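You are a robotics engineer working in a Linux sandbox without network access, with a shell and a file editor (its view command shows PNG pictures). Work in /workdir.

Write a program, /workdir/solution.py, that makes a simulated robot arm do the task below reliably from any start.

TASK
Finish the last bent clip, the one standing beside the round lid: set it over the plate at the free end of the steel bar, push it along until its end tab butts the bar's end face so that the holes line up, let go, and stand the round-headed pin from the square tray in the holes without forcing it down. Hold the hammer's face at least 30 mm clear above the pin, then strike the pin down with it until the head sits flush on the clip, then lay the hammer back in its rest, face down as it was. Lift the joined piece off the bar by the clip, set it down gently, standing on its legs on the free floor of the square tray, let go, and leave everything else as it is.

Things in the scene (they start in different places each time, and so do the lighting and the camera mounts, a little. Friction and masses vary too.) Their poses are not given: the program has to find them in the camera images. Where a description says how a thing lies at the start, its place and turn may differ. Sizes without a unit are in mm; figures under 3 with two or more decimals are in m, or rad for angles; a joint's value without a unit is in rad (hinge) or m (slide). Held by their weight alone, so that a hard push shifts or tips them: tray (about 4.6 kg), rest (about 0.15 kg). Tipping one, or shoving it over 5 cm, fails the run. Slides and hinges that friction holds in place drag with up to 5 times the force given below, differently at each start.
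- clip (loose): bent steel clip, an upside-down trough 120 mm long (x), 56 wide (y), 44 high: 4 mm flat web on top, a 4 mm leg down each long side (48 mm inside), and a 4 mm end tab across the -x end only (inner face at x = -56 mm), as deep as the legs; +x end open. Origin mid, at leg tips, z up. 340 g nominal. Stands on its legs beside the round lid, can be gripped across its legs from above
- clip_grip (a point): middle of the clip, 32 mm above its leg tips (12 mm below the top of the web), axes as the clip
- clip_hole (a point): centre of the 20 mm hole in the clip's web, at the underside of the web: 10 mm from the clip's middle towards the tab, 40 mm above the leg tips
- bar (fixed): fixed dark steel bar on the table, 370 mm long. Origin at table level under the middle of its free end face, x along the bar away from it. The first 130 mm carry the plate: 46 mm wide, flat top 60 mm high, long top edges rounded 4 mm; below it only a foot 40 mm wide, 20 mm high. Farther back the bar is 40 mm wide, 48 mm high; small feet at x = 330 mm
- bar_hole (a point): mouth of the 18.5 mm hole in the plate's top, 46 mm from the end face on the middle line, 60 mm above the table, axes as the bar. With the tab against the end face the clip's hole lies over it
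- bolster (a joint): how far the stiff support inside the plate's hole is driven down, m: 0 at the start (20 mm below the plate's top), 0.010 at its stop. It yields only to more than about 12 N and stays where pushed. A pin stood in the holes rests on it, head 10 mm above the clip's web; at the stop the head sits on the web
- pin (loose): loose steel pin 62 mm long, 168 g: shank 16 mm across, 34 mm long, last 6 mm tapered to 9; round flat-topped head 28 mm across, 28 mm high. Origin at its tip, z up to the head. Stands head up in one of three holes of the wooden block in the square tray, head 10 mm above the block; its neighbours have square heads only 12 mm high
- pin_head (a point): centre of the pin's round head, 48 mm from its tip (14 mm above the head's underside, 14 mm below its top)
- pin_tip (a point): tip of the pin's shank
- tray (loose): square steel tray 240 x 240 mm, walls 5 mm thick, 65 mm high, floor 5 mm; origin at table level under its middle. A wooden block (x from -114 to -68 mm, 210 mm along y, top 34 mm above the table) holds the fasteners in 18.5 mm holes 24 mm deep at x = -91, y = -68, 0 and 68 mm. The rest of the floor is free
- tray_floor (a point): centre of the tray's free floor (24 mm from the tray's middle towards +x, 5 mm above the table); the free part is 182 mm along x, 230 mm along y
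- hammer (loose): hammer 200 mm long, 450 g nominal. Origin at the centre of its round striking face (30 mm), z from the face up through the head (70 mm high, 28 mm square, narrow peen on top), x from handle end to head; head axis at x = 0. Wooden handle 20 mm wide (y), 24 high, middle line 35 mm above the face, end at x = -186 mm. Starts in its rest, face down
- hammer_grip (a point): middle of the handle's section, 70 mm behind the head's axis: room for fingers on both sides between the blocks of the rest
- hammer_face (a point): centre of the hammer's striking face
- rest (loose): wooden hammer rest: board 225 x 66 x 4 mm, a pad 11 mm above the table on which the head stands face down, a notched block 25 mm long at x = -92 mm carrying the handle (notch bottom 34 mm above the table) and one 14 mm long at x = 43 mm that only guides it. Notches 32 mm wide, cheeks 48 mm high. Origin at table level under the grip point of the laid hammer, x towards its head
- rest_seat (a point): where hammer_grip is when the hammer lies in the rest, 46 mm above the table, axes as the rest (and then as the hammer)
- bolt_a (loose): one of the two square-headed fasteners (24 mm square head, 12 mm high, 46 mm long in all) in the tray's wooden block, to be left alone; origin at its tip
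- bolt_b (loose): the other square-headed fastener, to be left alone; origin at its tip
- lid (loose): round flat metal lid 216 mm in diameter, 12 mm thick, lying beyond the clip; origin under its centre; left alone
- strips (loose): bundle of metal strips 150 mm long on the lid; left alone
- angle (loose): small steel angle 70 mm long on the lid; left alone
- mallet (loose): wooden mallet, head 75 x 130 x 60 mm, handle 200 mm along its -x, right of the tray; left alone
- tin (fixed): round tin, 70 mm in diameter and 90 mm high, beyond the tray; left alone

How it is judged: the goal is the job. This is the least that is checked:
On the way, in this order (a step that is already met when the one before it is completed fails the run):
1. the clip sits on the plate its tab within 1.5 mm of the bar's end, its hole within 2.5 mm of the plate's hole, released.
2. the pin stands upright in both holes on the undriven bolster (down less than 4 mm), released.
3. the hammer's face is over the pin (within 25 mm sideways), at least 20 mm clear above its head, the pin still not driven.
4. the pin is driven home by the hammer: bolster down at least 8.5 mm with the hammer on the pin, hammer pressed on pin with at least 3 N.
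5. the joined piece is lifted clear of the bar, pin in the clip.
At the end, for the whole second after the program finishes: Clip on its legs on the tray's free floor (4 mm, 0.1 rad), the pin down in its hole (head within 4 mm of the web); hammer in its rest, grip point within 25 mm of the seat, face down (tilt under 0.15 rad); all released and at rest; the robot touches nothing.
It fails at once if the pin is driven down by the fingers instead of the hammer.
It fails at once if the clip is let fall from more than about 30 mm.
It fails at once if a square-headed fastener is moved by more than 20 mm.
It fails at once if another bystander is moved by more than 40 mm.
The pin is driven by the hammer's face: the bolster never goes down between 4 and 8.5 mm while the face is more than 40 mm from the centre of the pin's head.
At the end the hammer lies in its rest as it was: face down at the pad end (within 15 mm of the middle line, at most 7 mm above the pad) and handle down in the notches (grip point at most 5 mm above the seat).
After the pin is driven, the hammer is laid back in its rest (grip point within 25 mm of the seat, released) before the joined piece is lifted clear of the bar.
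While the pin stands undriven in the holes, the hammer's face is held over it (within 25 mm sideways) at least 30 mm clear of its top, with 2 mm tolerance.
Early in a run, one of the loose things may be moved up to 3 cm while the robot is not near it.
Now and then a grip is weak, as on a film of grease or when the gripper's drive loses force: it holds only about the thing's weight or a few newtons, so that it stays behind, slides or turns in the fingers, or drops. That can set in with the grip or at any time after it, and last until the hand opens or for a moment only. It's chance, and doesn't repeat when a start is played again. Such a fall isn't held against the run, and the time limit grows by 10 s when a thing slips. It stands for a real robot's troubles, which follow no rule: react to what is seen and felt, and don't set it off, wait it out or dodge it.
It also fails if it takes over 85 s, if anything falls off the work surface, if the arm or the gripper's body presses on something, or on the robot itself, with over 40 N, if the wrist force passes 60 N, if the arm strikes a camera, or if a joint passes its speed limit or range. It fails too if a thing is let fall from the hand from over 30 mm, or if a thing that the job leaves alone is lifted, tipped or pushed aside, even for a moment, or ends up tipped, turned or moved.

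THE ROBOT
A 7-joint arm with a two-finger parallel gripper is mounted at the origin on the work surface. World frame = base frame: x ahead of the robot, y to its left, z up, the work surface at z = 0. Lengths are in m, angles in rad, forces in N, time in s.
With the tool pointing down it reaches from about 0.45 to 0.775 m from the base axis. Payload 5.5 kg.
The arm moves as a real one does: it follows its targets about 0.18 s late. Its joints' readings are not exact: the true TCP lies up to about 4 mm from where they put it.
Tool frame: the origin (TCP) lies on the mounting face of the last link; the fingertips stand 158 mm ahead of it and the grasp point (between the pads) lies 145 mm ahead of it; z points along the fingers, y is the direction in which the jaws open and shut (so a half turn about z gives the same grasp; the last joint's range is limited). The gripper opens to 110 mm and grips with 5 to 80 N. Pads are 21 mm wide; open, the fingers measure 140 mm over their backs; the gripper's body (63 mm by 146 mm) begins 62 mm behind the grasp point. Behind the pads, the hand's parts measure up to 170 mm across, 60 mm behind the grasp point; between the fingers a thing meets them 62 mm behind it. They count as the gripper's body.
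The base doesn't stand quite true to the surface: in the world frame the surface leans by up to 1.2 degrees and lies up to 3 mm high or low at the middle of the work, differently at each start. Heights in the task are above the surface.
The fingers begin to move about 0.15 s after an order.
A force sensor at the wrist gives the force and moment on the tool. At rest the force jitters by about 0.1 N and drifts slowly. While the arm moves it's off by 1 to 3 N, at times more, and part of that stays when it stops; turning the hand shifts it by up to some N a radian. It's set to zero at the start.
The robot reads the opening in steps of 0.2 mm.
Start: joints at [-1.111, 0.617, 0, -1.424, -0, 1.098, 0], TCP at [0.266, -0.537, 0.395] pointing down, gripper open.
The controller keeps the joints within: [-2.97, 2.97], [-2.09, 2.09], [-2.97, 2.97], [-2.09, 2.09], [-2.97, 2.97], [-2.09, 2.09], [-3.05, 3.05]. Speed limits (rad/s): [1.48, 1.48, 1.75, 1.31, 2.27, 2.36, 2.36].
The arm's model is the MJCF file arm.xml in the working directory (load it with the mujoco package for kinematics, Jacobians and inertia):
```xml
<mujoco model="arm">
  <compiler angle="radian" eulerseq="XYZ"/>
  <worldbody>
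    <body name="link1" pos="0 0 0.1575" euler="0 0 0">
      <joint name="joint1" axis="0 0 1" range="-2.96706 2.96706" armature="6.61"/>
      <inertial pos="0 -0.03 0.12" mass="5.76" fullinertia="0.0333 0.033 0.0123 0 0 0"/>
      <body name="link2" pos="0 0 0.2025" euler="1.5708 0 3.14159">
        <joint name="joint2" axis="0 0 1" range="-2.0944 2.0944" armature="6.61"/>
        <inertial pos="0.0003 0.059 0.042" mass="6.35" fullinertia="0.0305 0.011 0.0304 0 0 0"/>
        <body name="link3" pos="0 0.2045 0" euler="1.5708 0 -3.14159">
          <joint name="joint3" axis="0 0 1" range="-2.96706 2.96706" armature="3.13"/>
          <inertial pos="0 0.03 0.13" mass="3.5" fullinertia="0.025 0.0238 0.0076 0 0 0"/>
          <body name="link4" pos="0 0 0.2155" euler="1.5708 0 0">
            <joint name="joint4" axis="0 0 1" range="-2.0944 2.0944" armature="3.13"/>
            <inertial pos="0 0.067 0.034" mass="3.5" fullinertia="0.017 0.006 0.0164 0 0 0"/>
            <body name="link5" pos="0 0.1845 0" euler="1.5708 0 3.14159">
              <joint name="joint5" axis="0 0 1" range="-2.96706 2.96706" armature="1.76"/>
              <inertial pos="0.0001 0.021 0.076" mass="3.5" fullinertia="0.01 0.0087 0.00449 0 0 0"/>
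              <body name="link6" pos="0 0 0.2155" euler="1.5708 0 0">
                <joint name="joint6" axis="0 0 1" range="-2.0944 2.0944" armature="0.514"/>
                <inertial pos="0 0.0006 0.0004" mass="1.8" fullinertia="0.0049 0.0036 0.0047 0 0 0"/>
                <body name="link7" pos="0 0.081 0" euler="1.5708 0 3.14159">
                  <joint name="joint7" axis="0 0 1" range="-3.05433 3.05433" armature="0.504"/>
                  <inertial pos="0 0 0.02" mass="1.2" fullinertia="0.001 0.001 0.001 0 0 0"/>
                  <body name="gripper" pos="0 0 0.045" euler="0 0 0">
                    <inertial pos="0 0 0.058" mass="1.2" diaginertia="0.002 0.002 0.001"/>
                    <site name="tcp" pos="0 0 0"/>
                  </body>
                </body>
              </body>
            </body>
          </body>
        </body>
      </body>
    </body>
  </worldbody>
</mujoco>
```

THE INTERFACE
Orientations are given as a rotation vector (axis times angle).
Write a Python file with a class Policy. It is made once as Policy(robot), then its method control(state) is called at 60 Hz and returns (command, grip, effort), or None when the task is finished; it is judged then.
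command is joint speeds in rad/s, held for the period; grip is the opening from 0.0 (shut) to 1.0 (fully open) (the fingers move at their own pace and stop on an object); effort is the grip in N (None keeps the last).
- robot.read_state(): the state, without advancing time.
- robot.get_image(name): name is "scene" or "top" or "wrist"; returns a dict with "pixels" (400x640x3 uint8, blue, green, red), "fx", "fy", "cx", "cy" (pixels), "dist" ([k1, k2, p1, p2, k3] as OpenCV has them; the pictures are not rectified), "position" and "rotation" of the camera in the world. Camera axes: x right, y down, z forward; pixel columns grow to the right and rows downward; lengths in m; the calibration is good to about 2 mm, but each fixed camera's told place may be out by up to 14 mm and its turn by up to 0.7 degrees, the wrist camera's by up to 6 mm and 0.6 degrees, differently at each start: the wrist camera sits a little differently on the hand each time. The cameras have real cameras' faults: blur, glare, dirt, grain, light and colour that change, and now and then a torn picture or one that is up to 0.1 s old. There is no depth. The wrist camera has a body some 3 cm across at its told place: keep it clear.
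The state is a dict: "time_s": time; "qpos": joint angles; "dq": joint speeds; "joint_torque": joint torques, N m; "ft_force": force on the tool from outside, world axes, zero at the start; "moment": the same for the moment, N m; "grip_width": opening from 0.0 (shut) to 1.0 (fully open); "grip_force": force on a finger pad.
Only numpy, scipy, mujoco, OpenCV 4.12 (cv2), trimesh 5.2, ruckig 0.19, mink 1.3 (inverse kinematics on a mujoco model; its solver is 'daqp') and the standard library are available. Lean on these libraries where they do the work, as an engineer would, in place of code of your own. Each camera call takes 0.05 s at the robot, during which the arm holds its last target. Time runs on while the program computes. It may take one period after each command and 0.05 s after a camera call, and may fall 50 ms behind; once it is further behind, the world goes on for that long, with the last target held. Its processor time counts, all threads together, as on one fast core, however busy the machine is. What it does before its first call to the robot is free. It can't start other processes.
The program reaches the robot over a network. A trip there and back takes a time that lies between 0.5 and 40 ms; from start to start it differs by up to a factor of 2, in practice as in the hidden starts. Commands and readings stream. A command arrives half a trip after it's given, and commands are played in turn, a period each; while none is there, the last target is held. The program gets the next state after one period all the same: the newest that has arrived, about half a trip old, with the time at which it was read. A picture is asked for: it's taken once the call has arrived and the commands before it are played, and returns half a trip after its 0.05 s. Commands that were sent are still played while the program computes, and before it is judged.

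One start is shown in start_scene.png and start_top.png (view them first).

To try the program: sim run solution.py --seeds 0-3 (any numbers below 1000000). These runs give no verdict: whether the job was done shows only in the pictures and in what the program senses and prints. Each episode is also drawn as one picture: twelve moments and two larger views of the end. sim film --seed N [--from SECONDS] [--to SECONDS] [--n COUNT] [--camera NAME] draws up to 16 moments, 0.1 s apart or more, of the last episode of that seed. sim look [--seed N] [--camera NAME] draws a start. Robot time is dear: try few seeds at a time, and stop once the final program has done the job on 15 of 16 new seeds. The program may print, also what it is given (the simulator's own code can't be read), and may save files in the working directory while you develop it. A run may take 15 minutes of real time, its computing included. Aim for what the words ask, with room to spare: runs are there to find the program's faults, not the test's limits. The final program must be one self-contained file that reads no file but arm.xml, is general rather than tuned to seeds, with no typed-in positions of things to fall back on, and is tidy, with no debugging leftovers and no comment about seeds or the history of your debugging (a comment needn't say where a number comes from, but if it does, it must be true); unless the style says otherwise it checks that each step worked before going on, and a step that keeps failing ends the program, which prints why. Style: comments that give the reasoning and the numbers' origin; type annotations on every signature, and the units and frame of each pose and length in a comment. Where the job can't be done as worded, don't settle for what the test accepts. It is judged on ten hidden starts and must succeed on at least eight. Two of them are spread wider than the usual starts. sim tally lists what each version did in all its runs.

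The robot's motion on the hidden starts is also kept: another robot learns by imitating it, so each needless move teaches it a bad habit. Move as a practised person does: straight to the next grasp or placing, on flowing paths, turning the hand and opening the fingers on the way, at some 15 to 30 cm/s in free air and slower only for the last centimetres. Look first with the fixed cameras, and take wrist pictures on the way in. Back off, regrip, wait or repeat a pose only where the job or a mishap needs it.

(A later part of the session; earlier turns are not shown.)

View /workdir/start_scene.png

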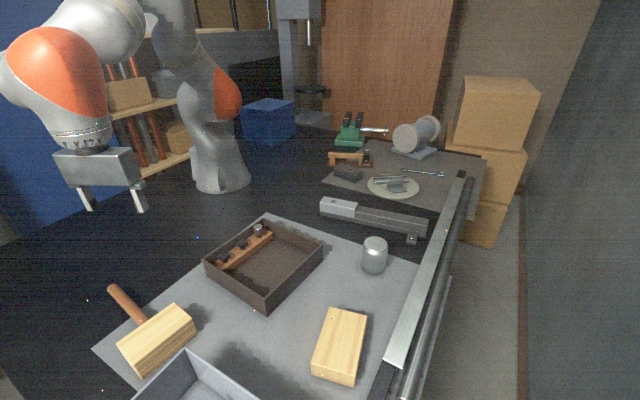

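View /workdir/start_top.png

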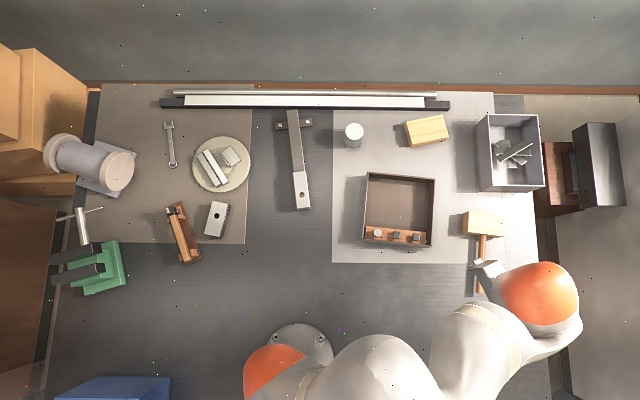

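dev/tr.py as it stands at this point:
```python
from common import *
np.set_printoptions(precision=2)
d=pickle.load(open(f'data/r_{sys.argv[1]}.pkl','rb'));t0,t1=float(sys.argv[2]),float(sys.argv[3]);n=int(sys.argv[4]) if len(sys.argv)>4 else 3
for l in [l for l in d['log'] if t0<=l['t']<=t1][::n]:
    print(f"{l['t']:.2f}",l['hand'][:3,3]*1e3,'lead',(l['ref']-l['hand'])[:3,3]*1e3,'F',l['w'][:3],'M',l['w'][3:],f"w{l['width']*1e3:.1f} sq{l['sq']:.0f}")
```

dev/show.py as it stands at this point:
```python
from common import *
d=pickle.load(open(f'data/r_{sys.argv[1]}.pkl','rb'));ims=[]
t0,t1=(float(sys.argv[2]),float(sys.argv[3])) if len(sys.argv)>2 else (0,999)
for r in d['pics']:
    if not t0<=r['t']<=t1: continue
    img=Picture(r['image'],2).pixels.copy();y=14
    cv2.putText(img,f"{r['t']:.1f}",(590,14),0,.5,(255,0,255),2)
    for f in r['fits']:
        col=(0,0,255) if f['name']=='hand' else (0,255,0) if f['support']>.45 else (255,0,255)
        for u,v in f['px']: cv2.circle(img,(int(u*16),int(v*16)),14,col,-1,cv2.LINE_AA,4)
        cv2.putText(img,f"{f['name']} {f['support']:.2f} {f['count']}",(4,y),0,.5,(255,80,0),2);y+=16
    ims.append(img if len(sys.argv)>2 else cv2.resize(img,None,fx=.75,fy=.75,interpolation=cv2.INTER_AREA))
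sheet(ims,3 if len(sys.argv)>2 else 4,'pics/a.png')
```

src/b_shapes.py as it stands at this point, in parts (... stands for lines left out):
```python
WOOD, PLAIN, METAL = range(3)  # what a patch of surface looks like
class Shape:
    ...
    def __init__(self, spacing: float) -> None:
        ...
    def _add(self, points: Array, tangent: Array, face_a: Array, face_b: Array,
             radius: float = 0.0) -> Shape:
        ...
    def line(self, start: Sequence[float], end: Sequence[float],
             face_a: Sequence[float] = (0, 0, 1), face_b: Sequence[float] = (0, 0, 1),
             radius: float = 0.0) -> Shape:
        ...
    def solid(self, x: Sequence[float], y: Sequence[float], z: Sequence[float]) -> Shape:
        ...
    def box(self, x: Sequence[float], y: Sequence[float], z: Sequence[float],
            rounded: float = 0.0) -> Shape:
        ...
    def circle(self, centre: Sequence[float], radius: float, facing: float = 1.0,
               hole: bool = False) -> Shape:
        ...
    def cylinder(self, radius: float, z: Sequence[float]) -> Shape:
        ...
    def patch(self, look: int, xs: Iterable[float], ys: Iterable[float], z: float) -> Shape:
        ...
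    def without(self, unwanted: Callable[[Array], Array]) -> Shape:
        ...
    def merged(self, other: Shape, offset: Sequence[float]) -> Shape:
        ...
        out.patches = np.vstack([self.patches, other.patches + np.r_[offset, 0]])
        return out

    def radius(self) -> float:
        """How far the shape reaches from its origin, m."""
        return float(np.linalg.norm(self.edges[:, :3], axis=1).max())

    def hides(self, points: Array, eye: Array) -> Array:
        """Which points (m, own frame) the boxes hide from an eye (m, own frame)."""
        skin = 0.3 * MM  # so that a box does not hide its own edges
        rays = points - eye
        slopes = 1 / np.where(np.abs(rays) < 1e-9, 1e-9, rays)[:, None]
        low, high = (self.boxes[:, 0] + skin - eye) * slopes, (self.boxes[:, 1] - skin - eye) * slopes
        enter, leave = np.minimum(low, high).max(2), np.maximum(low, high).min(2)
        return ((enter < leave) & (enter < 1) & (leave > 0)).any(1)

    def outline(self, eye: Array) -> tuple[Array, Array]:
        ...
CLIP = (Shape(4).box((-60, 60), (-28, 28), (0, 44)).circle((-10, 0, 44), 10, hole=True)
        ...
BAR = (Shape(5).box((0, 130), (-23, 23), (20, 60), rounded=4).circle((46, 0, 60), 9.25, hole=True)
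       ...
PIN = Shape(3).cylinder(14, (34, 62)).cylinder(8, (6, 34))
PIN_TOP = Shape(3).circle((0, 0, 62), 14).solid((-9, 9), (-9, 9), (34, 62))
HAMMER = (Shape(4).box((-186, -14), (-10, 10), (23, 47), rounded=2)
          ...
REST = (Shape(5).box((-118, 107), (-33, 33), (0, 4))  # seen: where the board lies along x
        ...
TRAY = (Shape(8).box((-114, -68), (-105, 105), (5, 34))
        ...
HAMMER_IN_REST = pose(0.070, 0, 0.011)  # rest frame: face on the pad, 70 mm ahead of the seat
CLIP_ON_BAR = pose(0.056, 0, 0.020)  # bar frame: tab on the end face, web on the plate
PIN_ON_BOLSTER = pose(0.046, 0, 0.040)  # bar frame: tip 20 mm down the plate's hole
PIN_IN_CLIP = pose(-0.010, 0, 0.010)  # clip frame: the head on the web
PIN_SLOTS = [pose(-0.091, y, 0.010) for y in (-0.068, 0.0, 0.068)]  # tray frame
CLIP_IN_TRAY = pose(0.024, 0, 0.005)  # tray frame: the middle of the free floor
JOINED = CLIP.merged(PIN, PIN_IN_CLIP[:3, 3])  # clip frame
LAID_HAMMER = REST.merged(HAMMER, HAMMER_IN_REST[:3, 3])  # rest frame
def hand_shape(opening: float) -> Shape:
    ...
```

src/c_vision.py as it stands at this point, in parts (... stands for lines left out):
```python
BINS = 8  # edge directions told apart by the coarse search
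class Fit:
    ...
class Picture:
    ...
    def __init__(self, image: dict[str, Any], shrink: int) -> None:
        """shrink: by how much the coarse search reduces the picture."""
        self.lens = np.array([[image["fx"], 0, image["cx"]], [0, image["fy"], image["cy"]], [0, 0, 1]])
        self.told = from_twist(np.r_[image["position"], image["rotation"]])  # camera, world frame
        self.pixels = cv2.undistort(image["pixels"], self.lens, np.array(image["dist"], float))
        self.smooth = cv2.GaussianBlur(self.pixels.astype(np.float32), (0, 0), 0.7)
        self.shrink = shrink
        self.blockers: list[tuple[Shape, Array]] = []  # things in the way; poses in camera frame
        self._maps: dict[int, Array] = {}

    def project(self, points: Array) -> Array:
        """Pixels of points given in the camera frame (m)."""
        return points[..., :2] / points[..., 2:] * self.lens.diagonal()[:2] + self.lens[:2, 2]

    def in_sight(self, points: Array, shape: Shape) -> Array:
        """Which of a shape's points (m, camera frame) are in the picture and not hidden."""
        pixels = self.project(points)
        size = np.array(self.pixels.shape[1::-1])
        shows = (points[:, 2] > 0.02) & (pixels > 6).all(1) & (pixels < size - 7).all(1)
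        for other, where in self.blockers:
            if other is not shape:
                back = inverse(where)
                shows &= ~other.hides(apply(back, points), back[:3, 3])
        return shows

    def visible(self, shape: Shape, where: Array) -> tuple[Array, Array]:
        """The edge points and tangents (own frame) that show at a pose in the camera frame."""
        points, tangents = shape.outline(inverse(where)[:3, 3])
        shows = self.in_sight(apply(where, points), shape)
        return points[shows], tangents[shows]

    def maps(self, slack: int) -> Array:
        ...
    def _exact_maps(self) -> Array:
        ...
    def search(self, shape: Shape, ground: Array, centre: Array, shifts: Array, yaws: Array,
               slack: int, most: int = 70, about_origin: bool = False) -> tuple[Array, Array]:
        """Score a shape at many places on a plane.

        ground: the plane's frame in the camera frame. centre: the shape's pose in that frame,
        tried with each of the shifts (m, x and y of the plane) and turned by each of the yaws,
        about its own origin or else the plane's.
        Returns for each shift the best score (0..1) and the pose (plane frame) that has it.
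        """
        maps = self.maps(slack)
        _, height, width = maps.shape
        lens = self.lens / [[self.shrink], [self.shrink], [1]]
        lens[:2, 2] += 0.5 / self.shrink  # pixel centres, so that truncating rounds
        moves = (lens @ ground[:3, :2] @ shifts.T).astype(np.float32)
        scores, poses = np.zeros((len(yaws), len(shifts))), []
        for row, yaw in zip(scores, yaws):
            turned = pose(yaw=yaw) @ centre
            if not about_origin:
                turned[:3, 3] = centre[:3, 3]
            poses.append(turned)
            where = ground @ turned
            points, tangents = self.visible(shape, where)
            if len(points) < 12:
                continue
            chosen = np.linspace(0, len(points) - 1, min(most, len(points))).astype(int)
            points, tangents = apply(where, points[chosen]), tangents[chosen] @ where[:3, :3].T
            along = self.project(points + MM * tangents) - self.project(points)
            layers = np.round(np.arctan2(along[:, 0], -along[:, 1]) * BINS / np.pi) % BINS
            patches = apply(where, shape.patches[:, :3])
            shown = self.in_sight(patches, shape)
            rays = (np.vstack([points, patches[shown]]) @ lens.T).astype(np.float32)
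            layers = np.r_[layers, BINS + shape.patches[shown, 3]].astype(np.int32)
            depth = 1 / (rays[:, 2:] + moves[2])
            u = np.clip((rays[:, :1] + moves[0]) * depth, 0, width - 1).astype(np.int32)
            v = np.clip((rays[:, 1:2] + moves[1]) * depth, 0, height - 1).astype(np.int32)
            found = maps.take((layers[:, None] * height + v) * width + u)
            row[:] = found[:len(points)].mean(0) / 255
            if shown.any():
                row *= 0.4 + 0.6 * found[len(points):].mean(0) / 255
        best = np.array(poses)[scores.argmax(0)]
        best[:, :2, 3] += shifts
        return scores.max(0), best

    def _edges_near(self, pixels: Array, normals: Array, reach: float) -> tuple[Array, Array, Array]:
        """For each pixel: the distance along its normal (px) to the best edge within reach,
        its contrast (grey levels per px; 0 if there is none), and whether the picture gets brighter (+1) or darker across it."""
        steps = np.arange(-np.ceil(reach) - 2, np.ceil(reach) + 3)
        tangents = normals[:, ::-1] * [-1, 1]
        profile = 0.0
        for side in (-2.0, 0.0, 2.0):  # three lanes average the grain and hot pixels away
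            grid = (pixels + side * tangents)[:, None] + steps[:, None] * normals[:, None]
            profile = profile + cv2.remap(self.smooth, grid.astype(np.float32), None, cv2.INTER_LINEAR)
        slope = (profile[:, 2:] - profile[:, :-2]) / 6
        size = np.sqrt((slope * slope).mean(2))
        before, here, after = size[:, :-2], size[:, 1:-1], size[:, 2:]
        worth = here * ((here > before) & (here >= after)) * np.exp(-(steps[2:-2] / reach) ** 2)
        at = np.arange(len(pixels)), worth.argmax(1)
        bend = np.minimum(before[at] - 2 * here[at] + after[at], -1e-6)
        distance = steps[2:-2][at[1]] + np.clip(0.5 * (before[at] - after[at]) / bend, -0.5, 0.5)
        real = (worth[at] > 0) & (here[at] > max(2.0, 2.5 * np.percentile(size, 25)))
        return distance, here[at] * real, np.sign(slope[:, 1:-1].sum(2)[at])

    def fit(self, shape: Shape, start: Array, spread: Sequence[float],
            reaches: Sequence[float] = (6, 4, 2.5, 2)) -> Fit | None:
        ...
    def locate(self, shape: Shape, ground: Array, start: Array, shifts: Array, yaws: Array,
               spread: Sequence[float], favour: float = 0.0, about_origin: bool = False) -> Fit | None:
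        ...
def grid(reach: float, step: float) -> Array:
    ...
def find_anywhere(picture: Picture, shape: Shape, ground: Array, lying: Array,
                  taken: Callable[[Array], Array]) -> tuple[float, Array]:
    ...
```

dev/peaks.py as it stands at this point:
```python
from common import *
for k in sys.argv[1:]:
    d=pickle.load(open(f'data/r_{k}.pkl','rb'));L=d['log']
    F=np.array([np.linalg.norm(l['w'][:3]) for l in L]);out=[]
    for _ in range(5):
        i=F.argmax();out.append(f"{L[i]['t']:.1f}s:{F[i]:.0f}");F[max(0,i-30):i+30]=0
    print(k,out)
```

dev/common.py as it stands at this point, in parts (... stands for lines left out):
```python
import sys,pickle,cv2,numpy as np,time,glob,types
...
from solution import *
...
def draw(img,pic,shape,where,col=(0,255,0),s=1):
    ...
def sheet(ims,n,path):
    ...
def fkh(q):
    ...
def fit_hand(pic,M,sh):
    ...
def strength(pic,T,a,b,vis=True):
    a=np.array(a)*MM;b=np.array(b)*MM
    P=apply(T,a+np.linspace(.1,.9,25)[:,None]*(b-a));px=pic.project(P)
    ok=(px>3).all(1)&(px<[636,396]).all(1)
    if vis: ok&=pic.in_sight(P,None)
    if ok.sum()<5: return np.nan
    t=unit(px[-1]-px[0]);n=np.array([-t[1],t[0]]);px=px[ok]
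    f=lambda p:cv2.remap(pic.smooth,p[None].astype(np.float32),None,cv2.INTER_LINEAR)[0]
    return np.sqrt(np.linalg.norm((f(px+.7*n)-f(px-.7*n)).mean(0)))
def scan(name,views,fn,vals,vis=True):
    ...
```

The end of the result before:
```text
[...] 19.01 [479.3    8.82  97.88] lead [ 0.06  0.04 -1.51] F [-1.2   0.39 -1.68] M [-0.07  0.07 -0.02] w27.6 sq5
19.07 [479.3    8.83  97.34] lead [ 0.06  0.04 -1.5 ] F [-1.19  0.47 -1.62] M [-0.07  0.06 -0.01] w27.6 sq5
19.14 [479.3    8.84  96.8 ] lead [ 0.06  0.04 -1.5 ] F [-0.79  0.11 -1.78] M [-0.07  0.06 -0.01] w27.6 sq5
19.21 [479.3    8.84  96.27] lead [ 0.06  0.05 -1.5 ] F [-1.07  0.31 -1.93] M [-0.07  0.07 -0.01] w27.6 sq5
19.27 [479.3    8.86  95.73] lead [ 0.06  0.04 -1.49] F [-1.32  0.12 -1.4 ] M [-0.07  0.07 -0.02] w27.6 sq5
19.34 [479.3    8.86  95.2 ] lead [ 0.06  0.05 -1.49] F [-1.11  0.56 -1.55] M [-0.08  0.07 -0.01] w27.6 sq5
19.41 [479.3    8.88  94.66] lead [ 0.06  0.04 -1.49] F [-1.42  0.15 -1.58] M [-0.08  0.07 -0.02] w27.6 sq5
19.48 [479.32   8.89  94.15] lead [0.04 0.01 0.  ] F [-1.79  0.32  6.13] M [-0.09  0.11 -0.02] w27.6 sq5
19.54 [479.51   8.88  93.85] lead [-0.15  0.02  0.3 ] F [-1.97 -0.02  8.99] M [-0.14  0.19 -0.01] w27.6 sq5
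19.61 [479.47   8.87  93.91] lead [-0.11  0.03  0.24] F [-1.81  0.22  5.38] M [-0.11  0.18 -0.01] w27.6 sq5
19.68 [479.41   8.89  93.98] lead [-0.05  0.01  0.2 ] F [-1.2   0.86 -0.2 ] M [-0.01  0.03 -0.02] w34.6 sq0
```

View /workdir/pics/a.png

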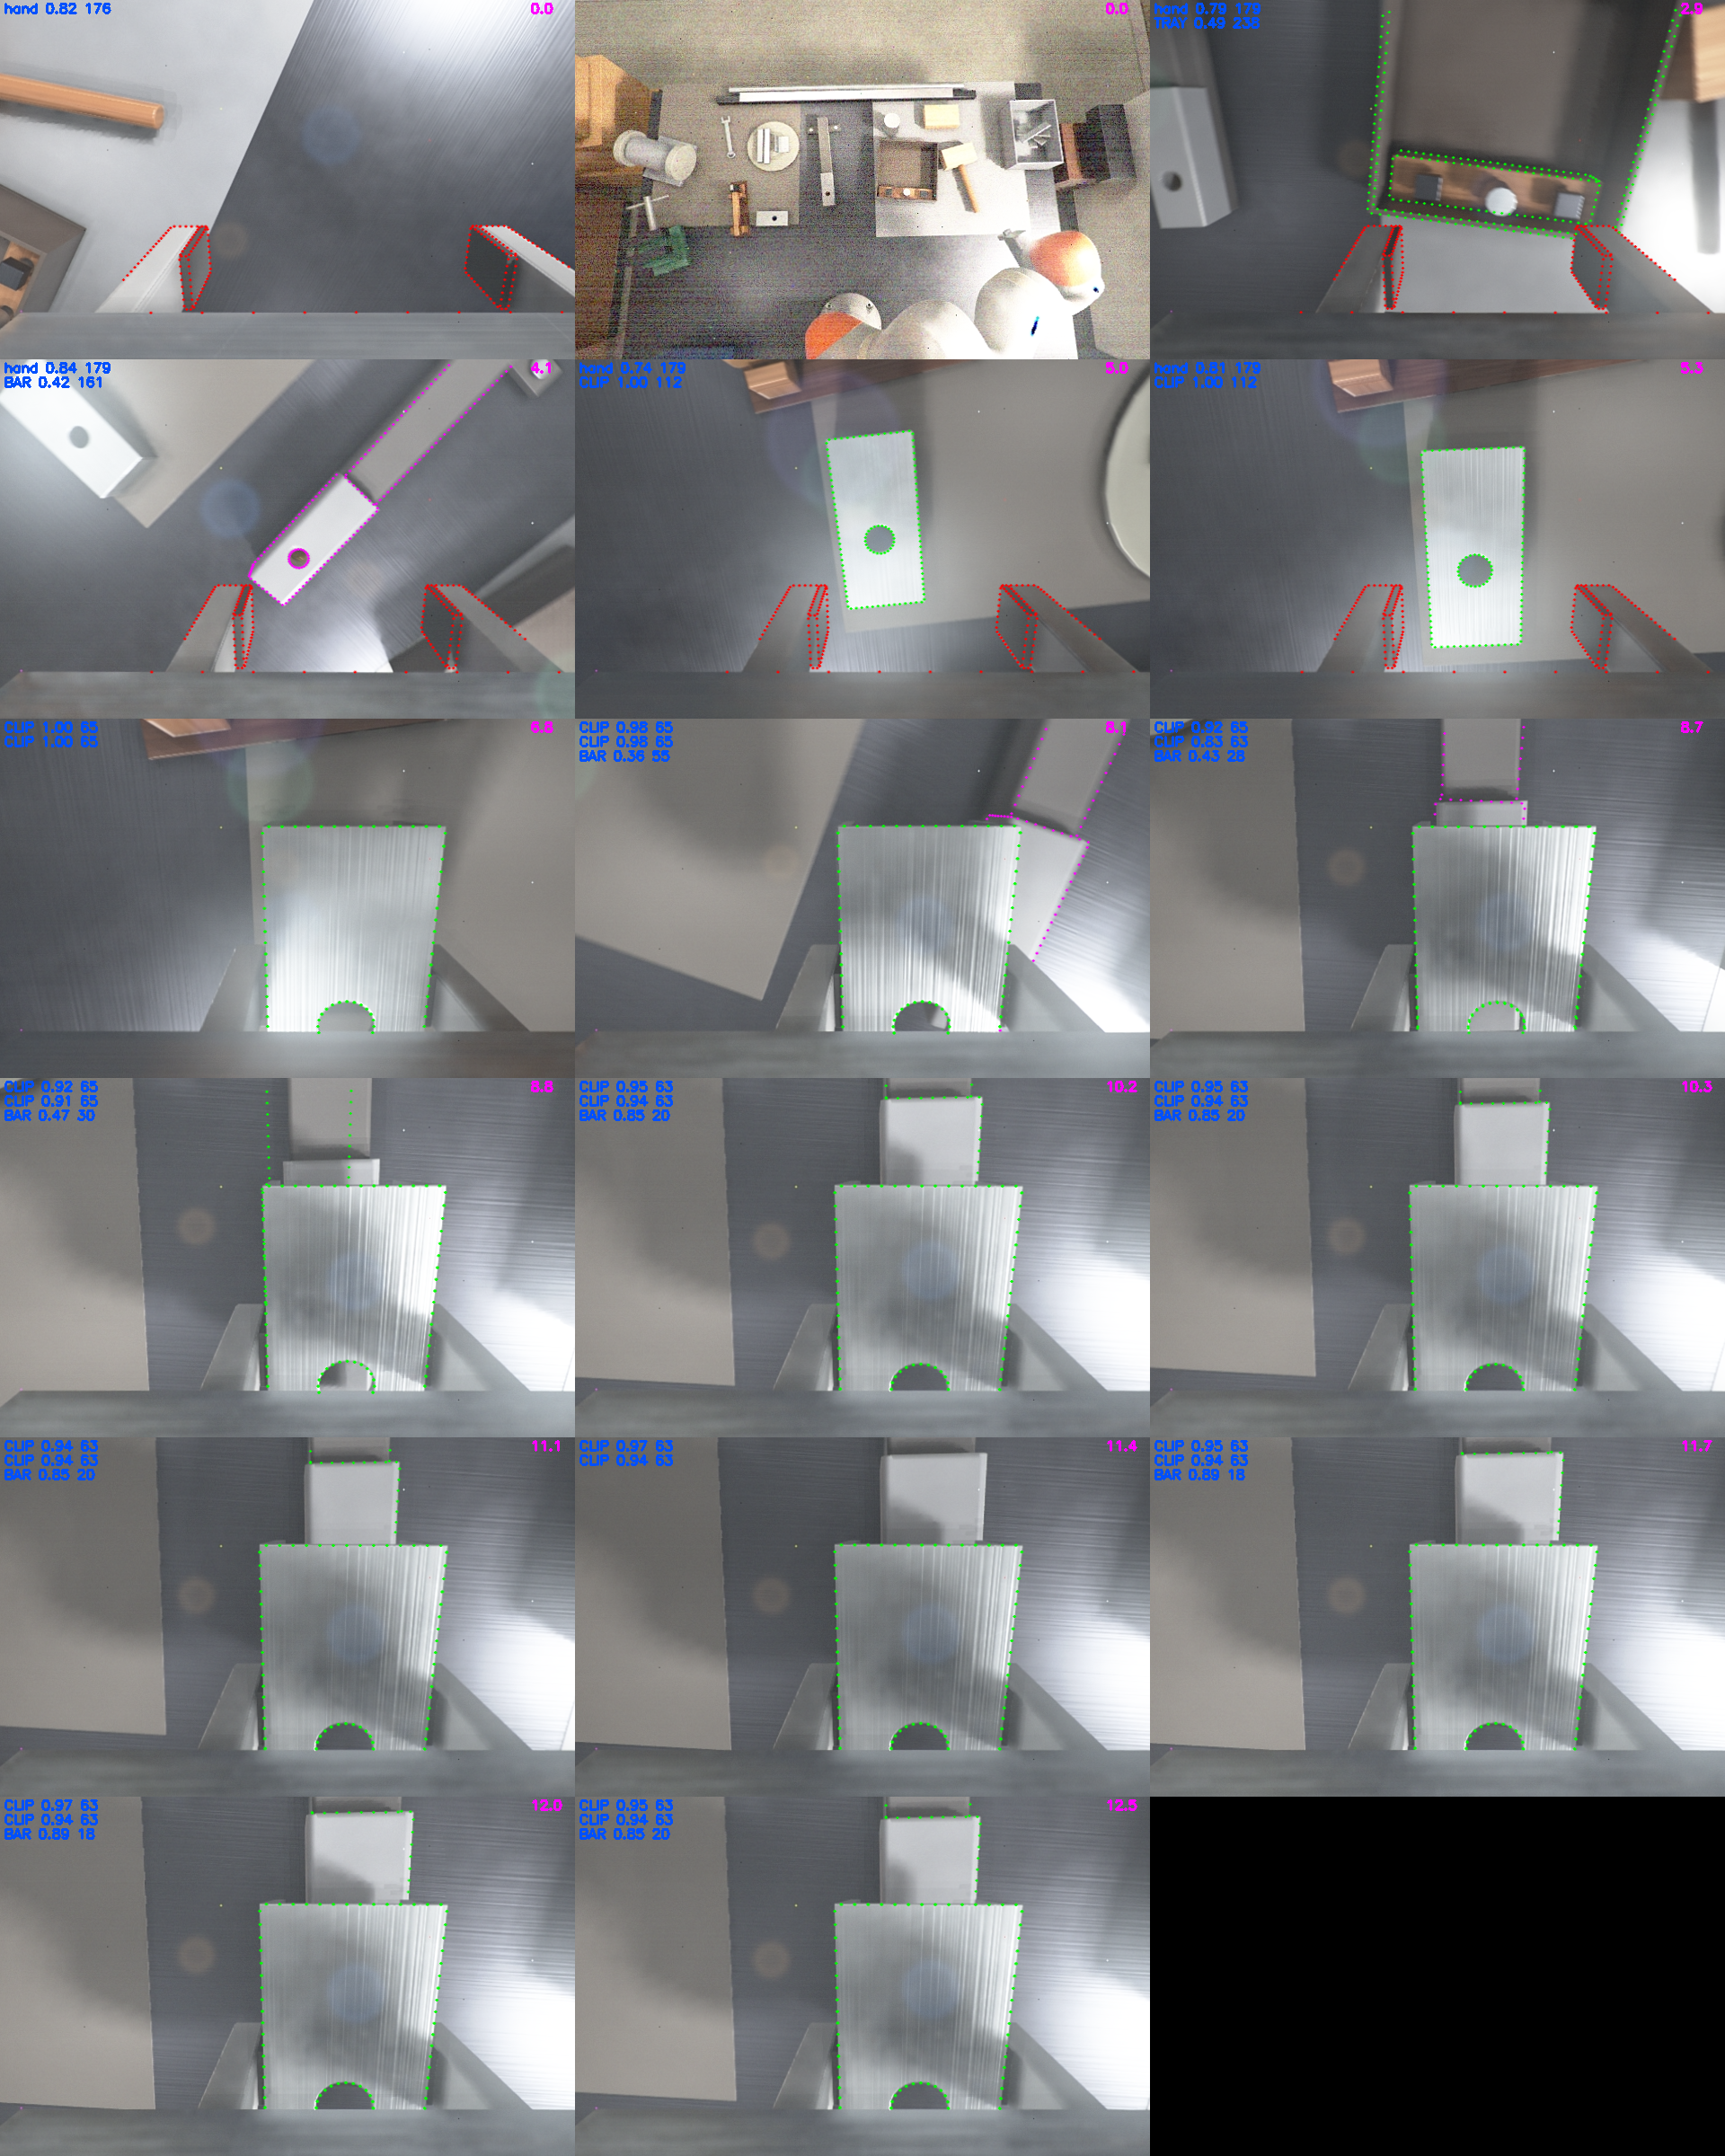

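```bash
cd /workdir; python dev/tr.py 8 8.95 9.45 1; echo; python dev/tr.py 6 30.1 30.5 1; echo;  python dev/tr.py 8 13.9 16.6 4; python dev/show.py 8 12 20.5
```

View /workdir/pics/a.png

```text
8.96 [478.23   9.65  53.73] lead [ 0.12  0.15 -1.79] F [-1.11 -1.23 -3.5 ] M [-0.48  0.07  0.08] w55.7 sq9
8.97 [478.23   9.64  53.54] lead [ 0.12  0.16 -1.73] F [-1.05 -1.19 -3.49] M [-0.48  0.06  0.07] w55.7 sq9
8.99 [478.24   9.65  53.36] lead [ 0.11  0.16 -1.69] F [-1.13 -1.06 -3.55] M [-0.48  0.06  0.07] w55.7 sq9
9.01 [478.24   9.66  53.19] lead [ 0.11  0.15 -1.65] F [-1.06 -1.1  -3.54] M [-0.47  0.07  0.07] w55.7 sq9
9.03 [478.24   9.66  53.03] lead [ 0.11  0.15 -1.62] F [-1.21 -1.16 -3.58] M [-0.47  0.06  0.07] w55.7 sq9
9.04 [478.24   9.66  52.87] lead [ 0.11  0.15 -1.59] F [-1.24 -1.26 -3.37] M [-0.47  0.06  0.07] w55.7 sq9
9.06 [478.24   9.66  52.71] lead [ 0.12  0.15 -1.56] F [-1.25 -1.15 -3.58] M [-0.46  0.07  0.07] w55.7 sq9
9.07 [478.24   9.66  52.56] lead [ 0.11  0.15 -1.55] F [-1.22 -1.06 -3.52] M [-0.46  0.06  0.07] w55.7 sq9
9.09 [478.24   9.67  52.41] lead [ 0.11  0.15 -1.53] F [-1.19 -1.21 -3.68] M [-0.46  0.06  0.07] w55.7 sq9
9.11 [478.25   9.67  52.26] lead [ 0.11  0.15 -1.52] F [-1.17 -1.25 -3.9 ] M [-0.46  0.06  0.07] w55.7 sq9
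9.12 [478.25   9.67  52.12] lead [ 0.11  0.15 -1.51] F [-1.17 -1.42 -3.92] M [-0.46  0.06  0.08] w55.7 sq9
9.14 [478.25   9.68  51.98] lead [ 0.1   0.15 -1.5 ] F [-0.87 -1.35 -3.57] M [-0.46  0.06  0.07] w55.7 sq9
9.16 [478.25   9.67  51.83] lead [ 0.11  0.16 -1.49] F [-1.   -1.27 -3.  ] M [-0.47  0.05  0.07] w55.7 sq9
9.18 [478.25   9.68  51.72] lead [0.1  0.13 0.01] F [-5.92 -1.32 18.25] M [-0.51  0.88  0.05] w55.7 sq9
9.19 [478.28   9.68  51.68] lead [0.08 0.12 0.08] F [-7.08 -1.42 27.92] M [-0.56  1.13  0.04] w55.7 sq25
9.21 [478.31   9.69  51.65] lead [0.05 0.11 0.18] F [-9.02 -1.69 33.96] M [-0.51  1.53  0.07] w55.7 sq25
9.22 [478.32   9.69  51.63] lead [0.03 0.12 0.3 ] F [-10.44  -1.69  39.07] M [-0.52  1.75  0.07] w55.7 sq25
9.24 [478.35   9.7   51.65] lead [0.   0.11 0.38] F [-9.87 -1.78 35.97] M [-0.52  1.65  0.09] w55.7 sq25
9.26 [478.37   9.68  51.67] lead [-0.02  0.13  0.43] F [-8.5  -1.74 29.61] M [-0.53  1.41  0.09] w55.7 sq25
9.28 [478.38   9.68  51.69] lead [-0.02  0.12  0.44] F [-7.5  -1.7  24.39] M [-0.55  1.22  0.09] w55.7 sq25
9.29 [478.37   9.68  51.7 ] lead [0.08 0.11 0.48] F [-6.48 -1.63 19.45] M [-0.55  1.03  0.09] w55.7 sq25
9.31 [478.36   9.68  51.73] lead [0.32 0.1  0.53] F [-5.49 -1.63 14.38] M [-0.56  0.85  0.09] w55.7 sq25
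9.32 [478.36   9.67  51.75] lead [0.71 0.08 0.56] F [-4.18 -1.54  9.43] M [-0.57  0.63  0.09] w55.7 sq25
9.34 [478.36   9.66  51.76] lead [1.19 0.05 0.57] F [-2.97 -1.61  4.65] M [-0.58  0.41  0.1 ] w55.7 sq25
9.36 [478.36   9.66  51.78] lead [1.69 0.01 0.58] F [-2.11 -1.58  0.51] M [-0.57  0.23  0.11] w55.7 sq25
9.38 [478.36   9.66  51.8 ] lead [ 2.18 -0.03  0.57] F [-1.69 -1.71 -2.6 ] M [-0.56  0.13  0.09] w55.7 sq25
9.39 [478.37   9.65  51.81] lead [ 2.66 -0.06  0.55] F [-2.06 -1.56 -3.92] M [-0.51  0.16  0.07] w55.7 sq25
9.41 [478.41   9.64  51.84] lead [ 3.08 -0.09  0.52] F [-2.31 -1.53 -4.3 ] M [-0.51  0.15  0.08] w55.7 sq25
9.43 [478.48   9.62  51.87] lead [ 3.43 -0.1   0.49] F [-2.44 -1.77 -4.24] M [-0.53  0.18  0.08] w55.7 sq25
9.44 [478.61   9.6   51.9 ] lead [ 3.71 -0.11  0.46] F [-2.55 -2.08 -4.09] M [-0.56  0.2   0.09] w55.7 sq25

30.10 [390.9  298.96  52.  ] lead [ 0.09  0.08 -1.58] F [-2.35 -0.08 -3.97] M [-0.01  0.17  0.06] w19.7 sq35
30.12 [390.9  298.95  51.85] lead [ 0.09  0.08 -1.57] F [-2.27 -0.05 -3.63] M [0.   0.18 0.06] w19.7 sq35
30.13 [390.89 298.95  51.7 ] lead [ 0.09  0.09 -1.56] F [-2.37 -0.11 -3.67] M [-0.    0.18  0.05] w19.7 sq35
30.15 [390.89 298.95  51.56] lead [ 0.08  0.08 -1.55] F [-2.45 -0.13 -3.59] M [-0.    0.18  0.05] w19.7 sq35
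30.17 [390.89 298.96  51.42] lead [ 0.09  0.08 -1.54] F [-2.44 -0.1  -3.78] M [-0.    0.17  0.05] w19.7 sq35
30.18 [390.89 298.95  51.28] lead [ 0.09  0.08 -1.54] F [-2.51  0.05 -3.76] M [-0.01  0.17  0.06] w19.7 sq35
30.20 [390.89 298.95  51.15] lead [ 0.08  0.08 -1.53] F [-2.41  0.03 -2.95] M [-0.01  0.25  0.06] w19.7 sq35
30.22 [390.89 298.97  51.02] lead [ 0.08  0.07 -1.54] F [-2.21 -0.09 -1.72] M [-0.02  0.31  0.06] w19.7 sq35
30.23 [390.89 298.97  50.89] lead [ 0.1   0.07 -0.  ] F [-3.21 -0.28 10.38] M [-0.03  0.58  0.07] w19.7 sq35
30.25 [390.9  298.99  50.83] lead [0.09 0.05 0.06] F [-6.13 -3.22 22.65] M [-0.67  1.17  0.1 ] w19.7 sq35
30.27 [390.9  298.99  50.79] lead [0.09 0.05 0.09] F [-7.26 -4.22 28.46] M [-0.88  1.45  0.1 ] w19.7 sq35
30.28 [390.91 298.99  50.77] lead [0.08 0.04 0.11] F [-8.41 -4.95 34.9 ] M [-1.    1.69  0.09] w19.7 sq35
30.30 [390.92 299.01  50.77] lead [0.07 0.02 0.12] F [-8.79 -4.99 36.56] M [-1.01  1.74  0.08] w19.7 sq35
30.32 [390.94 299.04  50.79] lead [ 0.05 -0.    0.1 ] F [-7.81 -3.98 31.25] M [-0.82  1.55  0.07] w19.7 sq35
30.33 [390.97 299.07  50.82] lead [ 0.03 -0.03  0.07] F [-6.96 -3.44 26.02] M [-0.72  1.39  0.07] w19.7 sq35
30.35 [390.97 299.06  50.83] lead [ 0.02 -0.03  0.06] F [-6.35 -3.05 22.04] M [-0.63  1.27  0.06] w19.7 sq35
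30.37 [390.96 299.07  50.84] lead [ 0.03 -0.03  0.05] F [-5.9  -2.71 19.07] M [-0.56  1.17  0.06] w19.7 sq35
30.38 [390.96 299.06  50.86] lead [ 0.03 -0.03  0.03] F [-5.53 -2.35 16.39] M [-0.49  1.1   0.06] w19.7 sq35
30.40 [390.96 299.06  50.86] lead [ 0.04 -0.03  0.02] F [-5.14 -2.15 14.34] M [-0.45  1.03  0.06] w19.7 sq35
30.42 [390.99 299.07  50.85] lead [ 0.01 -0.03  0.04] F [-1.76  0.05 -0.4 ] M [ 0.01 -0.    0.05] w21.3 sq0
30.43 [391.01 299.07  50.81] lead [-0.02 -0.04  0.08] F [-2.31 -0.09  0.07] M [-0.01  0.03  0.05] w24.6 sq0
30.45 [391.02 299.07  50.79] lead [-0.03 -0.04  0.13] F [-2.51 -0.37 -0.05] M [-0.04  0.06  0.05] w28.8 sq0
30.47 [391.02 299.06  50.78] lead [-0.03 -0.03  0.22] F [-2.24 -0.15  0.12] M [-0.01  0.03  0.05] w33.9 sq0
30.48 [391.01 299.05  50.78] lead [-0.02 -0.02  0.38] F [-2.26 -0.19  0.06] M [-0.02  0.05  0.05] w38.7 sq0
30.50 [391.01 299.05  50.79] lead [-0.02 -0.01  0.63] F [-2.23 -0.25  0.03] M [-0.02  0.05  0.05] w42.0 sq0

13.90 [ 470.56 -320.8    52.93] lead [ 0.07 -0.05 -2.75] F [-1.52  0.64 -1.13] M [-0.02  0.03 -0.02] w45.0 sq0
13.97 [ 470.57 -320.81   51.51] lead [ 0.05 -0.04 -1.34] F [-1.02  0.67 -0.72] M [-0.01  0.03 -0.01] w45.0 sq0
14.03 [ 470.59 -320.84   50.82] lead [ 0.03 -0.01 -0.64] F [-1.23  0.51 -0.3 ] M [-0.02  0.03 -0.01] w45.0 sq0
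14.10 [ 470.61 -320.85   50.49] lead [ 0.02 -0.   -0.31] F [-1.1   0.68 -0.15] M [-0.02  0.02 -0.02] w38.3 sq0
14.17 [ 470.64 -320.87   50.35] lead [-0.02  0.02 -0.14] F [-1.23  0.32  2.61] M [-0.04  0.05 -0.01] w27.4 sq15
14.23 [ 470.67 -320.89   50.33] lead [-0.05  0.04  0.78] F [-1.49  0.68  3.43] M [ 0.02  0.09 -0.02] w27.4 sq15
14.30 [ 470.63 -320.86   50.39] lead [-0.01  0.01  4.09] F [-1.45  0.49  0.21] M [-0.02  0.08 -0.01] w27.4 sq15
14.37 [ 470.57 -320.81   51.02] lead [ 0.01 -0.02 -0.28] F [-0.99  0.76 -2.13] M [-0.03  0.04 -0.01] w27.6 sq9
14.43 [ 470.63 -320.86   52.43] lead [-0.04  0.03 -1.68] F [-1.23  0.71  0.52] M [ 0.01  0.02 -0.02] w27.6 sq8
14.50 [ 470.68 -320.88   52.08] lead [-0.1   0.06 -1.33] F [-1.24  0.55  0.56] M [ 0.    0.03 -0.02] w27.6 sq8
14.57 [ 470.6  -320.84   51.48] lead [-0.02  0.01 -0.73] F [-1.09  0.79 -0.34] M [-0.01  0.04 -0.01] w37.6 sq0
14.63 [ 470.58 -320.83   51.11] lead [-0.    0.   -0.36] F [-1.27  0.65 -0.36] M [-0.02  0.02 -0.01] w43.1 sq0
14.70 [ 470.59 -320.82   50.93] lead [-0.   -0.01 -0.18] F [-1.29  0.63 -0.18] M [-0.02  0.03 -0.01] w44.5 sq0
14.97 [ 470.59 -320.83   50.76] lead [ 0.13 -0.08  0.53] F [-1.24  0.51 -0.1 ] M [-0.02  0.03 -0.02] w45.0 sq0
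15.03 [ 470.61 -320.83   50.81] lead [ 0.2  -0.13  3.08] F [-1.28  0.57 -0.2 ] M [-0.01  0.03 -0.01] w45.0 sq0
15.10 [ 470.62 -320.84   51.3 ] lead [ 0.19 -0.13  7.86] F [-1.08  0.71 -0.35] M [-0.02  0.03 -0.02] w45.0 sq0
15.17 [ 470.66 -320.86   53.05] lead [ 0.16 -0.1  12.63] F [-0.89  1.25 -1.42] M [-0.02  0.04 -0.01] w45.0 sq0
15.23 [ 470.7  -320.88   56.56] lead [ 0.12 -0.08 15.22] F [-0.6   0.36 -0.87] M [-0.02  0.03 -0.02] w38.3 sq0
15.30 [ 470.73 -320.91   61.43] lead [ 0.09 -0.05 14.44] F [-0.4   0.33 -1.25] M [-0.02  0.03 -0.01] w27.4 sq15
15.37 [ 470.8  -320.95   66.73] lead [ 0.02 -0.01 11.24] F [-0.51  0.42 -0.78] M [-0.02  0.03 -0.02] w27.4 sq15
15.43 [ 470.85 -320.98   71.3 ] lead [-0.04  0.02  8.34] F [-1.12  1.58 -0.84] M [-0.02  0.03 -0.02] w27.4 sq15
15.56 [ 470.86 -321.     76.81] lead [-0.04  0.03  5.75] F [-1.5   0.6  -1.16] M [-0.02  0.03 -0.02] w27.4 sq15
15.62 [ 470.81 -320.96   78.6 ] lead [ 0.01 -0.    9.69] F [-1.33  0.33 -2.43] M [-0.02  0.03 -0.01] w27.4 sq15
15.69 [ 470.75 -320.9    81.05] lead [ 0.07 -0.06 15.59] F [-1.1   0.54 -3.22] M [-0.01  0.04 -0.02] w27.4 sq15
15.76 [ 470.7  -320.88   85.28] lead [ 0.21  0.2  20.98] F [-0.73  0.53 -3.24] M [-0.02  0.04 -0.02] w27.4 sq15
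15.82 [ 470.75 -320.85   91.57] lead [ 0.87  2.11 24.25] F [-0.82 -0.   -3.24] M [-0.02  0.04 -0.01] w27.4 sq15
15.89 [ 470.91 -320.58   99.46] lead [ 2.49  6.97 24.2 ] F [-1.09  0.43 -1.71] M [-0.06  0.05 -0.02] w27.4 sq15
15.96 [ 471.45 -319.29  108.02] lead [ 4.87 14.39 20.39] F [-2.43 -1.45 -1.22] M [-0.1   0.07 -0.02] w27.4 sq15
16.02 [ 472.72 -315.87  115.99] lead [ 7.45 23.3  14.25] F [-3.14 -0.73  0.43] M [-0.14  0.07 -0.02] w27.4 sq15
16.09 [ 474.87 -309.58  122.17] lead [ 9.76 32.73  8.47] F [-2.07 -2.1   0.01] M [-0.16  0.07 -0.02] w27.4 sq15
16.16 [ 477.97 -300.06  126.2 ] lead [11.08 40.99  4.88] F [-2.54 -1.23  0.4 ] M [-0.15  0.07 -0.02] w27.4 sq15
16.23 [ 481.78 -287.34  128.49] lead [11.15 46.52  3.05] F [-2.03 -1.37 -2.3 ] M [-0.13  0.05 -0.02] w27.4 sq15
16.29 [ 485.89 -272.09  129.84] lead [10.26 49.51  2.09] F [-1.16 -0.62 -2.62] M [-0.08  0.03 -0.02] w27.4 sq15
16.36 [ 489.91 -255.33  130.72] lead [ 8.79 50.93  1.59] F [-1.57  0.37 -3.54] M [-0.05  0.02 -0.01] w27.4 sq15
16.43 [ 493.52 -237.8   131.34] lead [ 7.09 51.5   1.33] F [-0.14 -0.6  -1.18] M [-0.04  0.01 -0.01] w27.4 sq15
16.49 [ 496.57 -219.92  131.84] lead [ 5.29 51.64  1.2 ] F [0.4  0.2  0.05] M [-0.03  0.01 -0.01] w27.4 sq15
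16.56 [ 499.01 -201.91  132.27] lead [ 3.47 51.53  1.14] F [ 0.13  0.43 -0.88] M [-0.02  0.01 -0.01] w27.4 sq15
```

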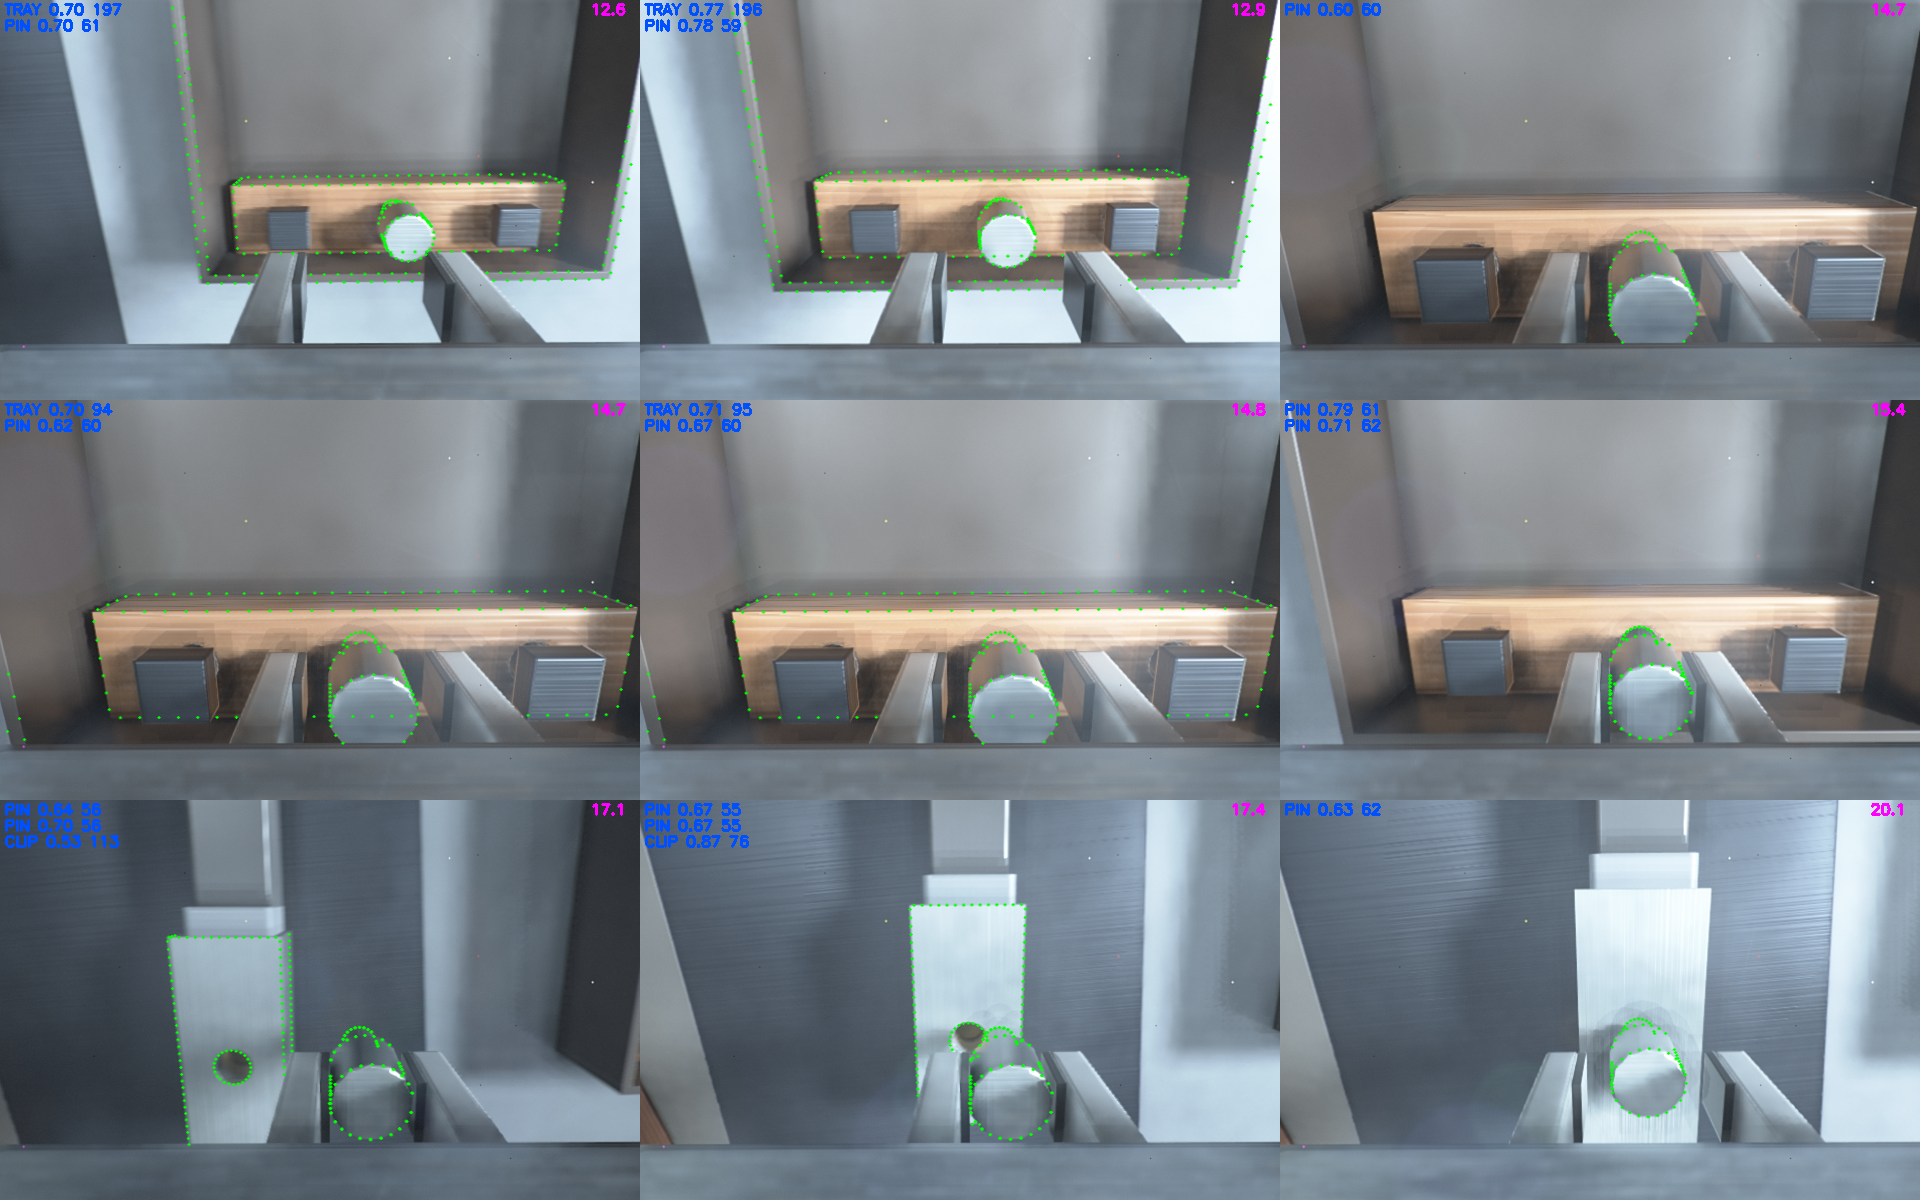

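```bash
cd /workdir; cat > dev/ed.py <<'E'
def edit(path,*pairs):
    s=open(path).read()
    for a,b in pairs:
        assert s.count(a)==1,(path,s.count(a),a)
        s=s.replace(a,b)
    open(path,'w').write(s)
def between(path,a,b,new):
    s=open(path).read();i=s.index(a);j=s.index(b,i) if b else len(s)
    open(path,'w').write(s[:i]+new+s[j:])
E
cat > /tmp/e.py <<'E'
import sys;sys.path.insert(0,'dev')
from ed import *
edit('src/b_shapes.py',
('''    def hides(self, points: Array, eye: Array) -> Array:
        """Which points (m, own frame) the boxes hide from an eye (m, own frame)."""
        skin = 0.3 * MM  # so that a box does not hide its own edges
''','''    def hides(self, points: Array, eye: Array, skin: float = 0.3 * MM) -> Array:
        """Which points (m, own frame) the boxes hide from an eye (m, own frame).

        skin: m taken off the boxes; a little, so that they do not hide their own edges.
        """
'''))
edit('src/c_vision.py',
('''        self._maps: dict''','''        self.margin = 0.0  # m round the blockers, in which their edges could pass for another's
        self._maps: dict'''),
('''def in_sight(self, points: Array, shape: Shape) -> Array:
        """Which of a shape's points''','''def in_sight(self, points: Array) -> Array:
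        """Which points'''),
('''            if other is not shape:
                back = inverse(where)
                shows &= ~other.hides(apply(back, points), back[:3, 3])
''','''            back = inverse(where)
            shows &= ~other.hides(apply(back, points), back[:3, 3], 0.3 * MM - self.margin)
'''),
("self.in_sight(apply(where, points), shape)","self.in_sight(apply(where, points))"),
("self.in_sight(patches, shape)","self.in_sight(patches)"))
between('src/c_vision.py','        steps = np.arange(-np.ceil(reach) - 2','    def fit(','''        steps = np.arange(-np.ceil(reach) - 6, np.ceil(reach) + 7)
        tangents = normals[:, ::-1] * [-1, 1]
        profile = 0.0
        for side in (-2.0, 0.0, 2.0):  # three lanes average the grain and hot pixels away
            lane = (pixels + side * tangents)[:, None] + steps[:, None] * normals[:, None]
            profile = profile + cv2.remap(self.smooth, lane.astype(np.float32), None, cv2.INTER_LINEAR)
        slope, steps = (profile[:, 2:] - profile[:, :-2]) / 6, steps[1:-1]
        size = np.sqrt((slope * slope).mean(2))
        worth = size * np.exp(-(steps / reach) ** 2)
        worth[:, 1:-1] *= (size[:, 1:-1] > size[:, :-2]) & (size[:, 1:-1] >= size[:, 2:])
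        at = np.arange(len(pixels)), worth[:, 1:-1].argmax(1) + 1
        # Motion smears an edge into a ramp, so its place is the middle of the steep part.
        excess = (slope * slope[at][:, None]).mean(2) / np.maximum(size[at], 1e-6)[:, None] - 0.55 * size[at][:, None]
        runs = np.cumsum(excess <= 0, axis=1)
        weights = np.maximum(excess, 0) * (runs == runs[at][:, None])
        distance = weights @ steps / np.maximum(weights.sum(1), 1e-9)
        real = (worth[at] > 0) & (size[at] > max(1.5, 3 * np.percentile(size, 25)))
        return distance, size[at] * real, np.sign(slope[at].sum(1))

''')
E
python /tmp/e.py; sed -i 's/pic.in_sight(P,None)/pic.in_sight(P)/' dev/common.py
cat > dev/t_refit.py <<'E'
from common import *
SH=dict(CLIP=CLIP,PIN=PIN,HAMMER=HAMMER,JOINED=JOINED,BAR=BAR,TRAY=TRAY,REST=REST)
S={}
for k in sys.argv[1:]:
    d=pickle.load(open(f'data/r_{k}.pkl','rb'));view=inverse(d['mount'])
    for r in d['pics']:
        pic=Picture(r['image'],2)
        for f0 in r['fits']:
            n=f0['name']
            if n=='hand': sh=hand_shape(r['width']);pic.blockers=[]
            else:
                if r['held']: continue
                sh=SH[n];pic.blockers=[(hand_shape(r['width']),view)]
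            f=pic.fit(sh,f0['start'],*f0['args'])
            if f:
                S.setdefault(n,[]).append((f0['support'],f.support,f.merit,np.linalg.norm((f.pose-f0['pose'])[:3,3])*1e3))
                if min(f.support,f0['support'])<.55: print(k,round(r['t'],1),n,np.round(S[n][-1],2))
for n,v in S.items(): print(n,len(v),np.mean(v,0),np.min(v,0))
E
OMP_NUM_THREADS=1 python dev/t_refit.py 1 2 3 4 5 6 7 8
```

```text
2 19.9 REST [0.4  0.51 0.26 0.23]
3 19.9 REST [0.48 0.64 0.31 0.91]
3 19.9 HAMMER [0.49 0.65 0.43 1.62]
4 20.8 REST [0.4  0.53 0.27 1.25]
5 2.9 TRAY [0.49 0.53 0.28 1.9 ]
5 4.1 BAR [0.42 0.86 0.54 0.22]
hand 62 [0.8455 0.8648 0.5388 0.0818] [0.7374 0.6821 0.3491 0.0035]
TRAY 24 [0.7043 0.7608 0.4772 0.3204] [0.4874 0.5274 0.2846 0.0213]
BAR 8 [0.6725 0.895  0.6506 0.2628] [0.4224 0.8173 0.5438 0.0735]
CLIP 19 [0.9717 0.9732 0.7733 0.0804] [0.8312 0.8211 0.6302 0.0129]
PIN 20 [0.7131 0.7169 0.5048 0.3058] [0.6    0.5932 0.3883 0.0597]
REST 12 [0.6491 0.7033 0.3751 0.4152] [0.4    0.5093 0.2582 0.0109]
HAMMER 15 [0.7192 0.7769 0.5735 0.9178] [0.4909 0.6545 0.4258 0.0413]
JOINED 13 [0.7668 0.8064 0.5748 0.1768] [0.5612 0.6331 0.417  0.0221]
```

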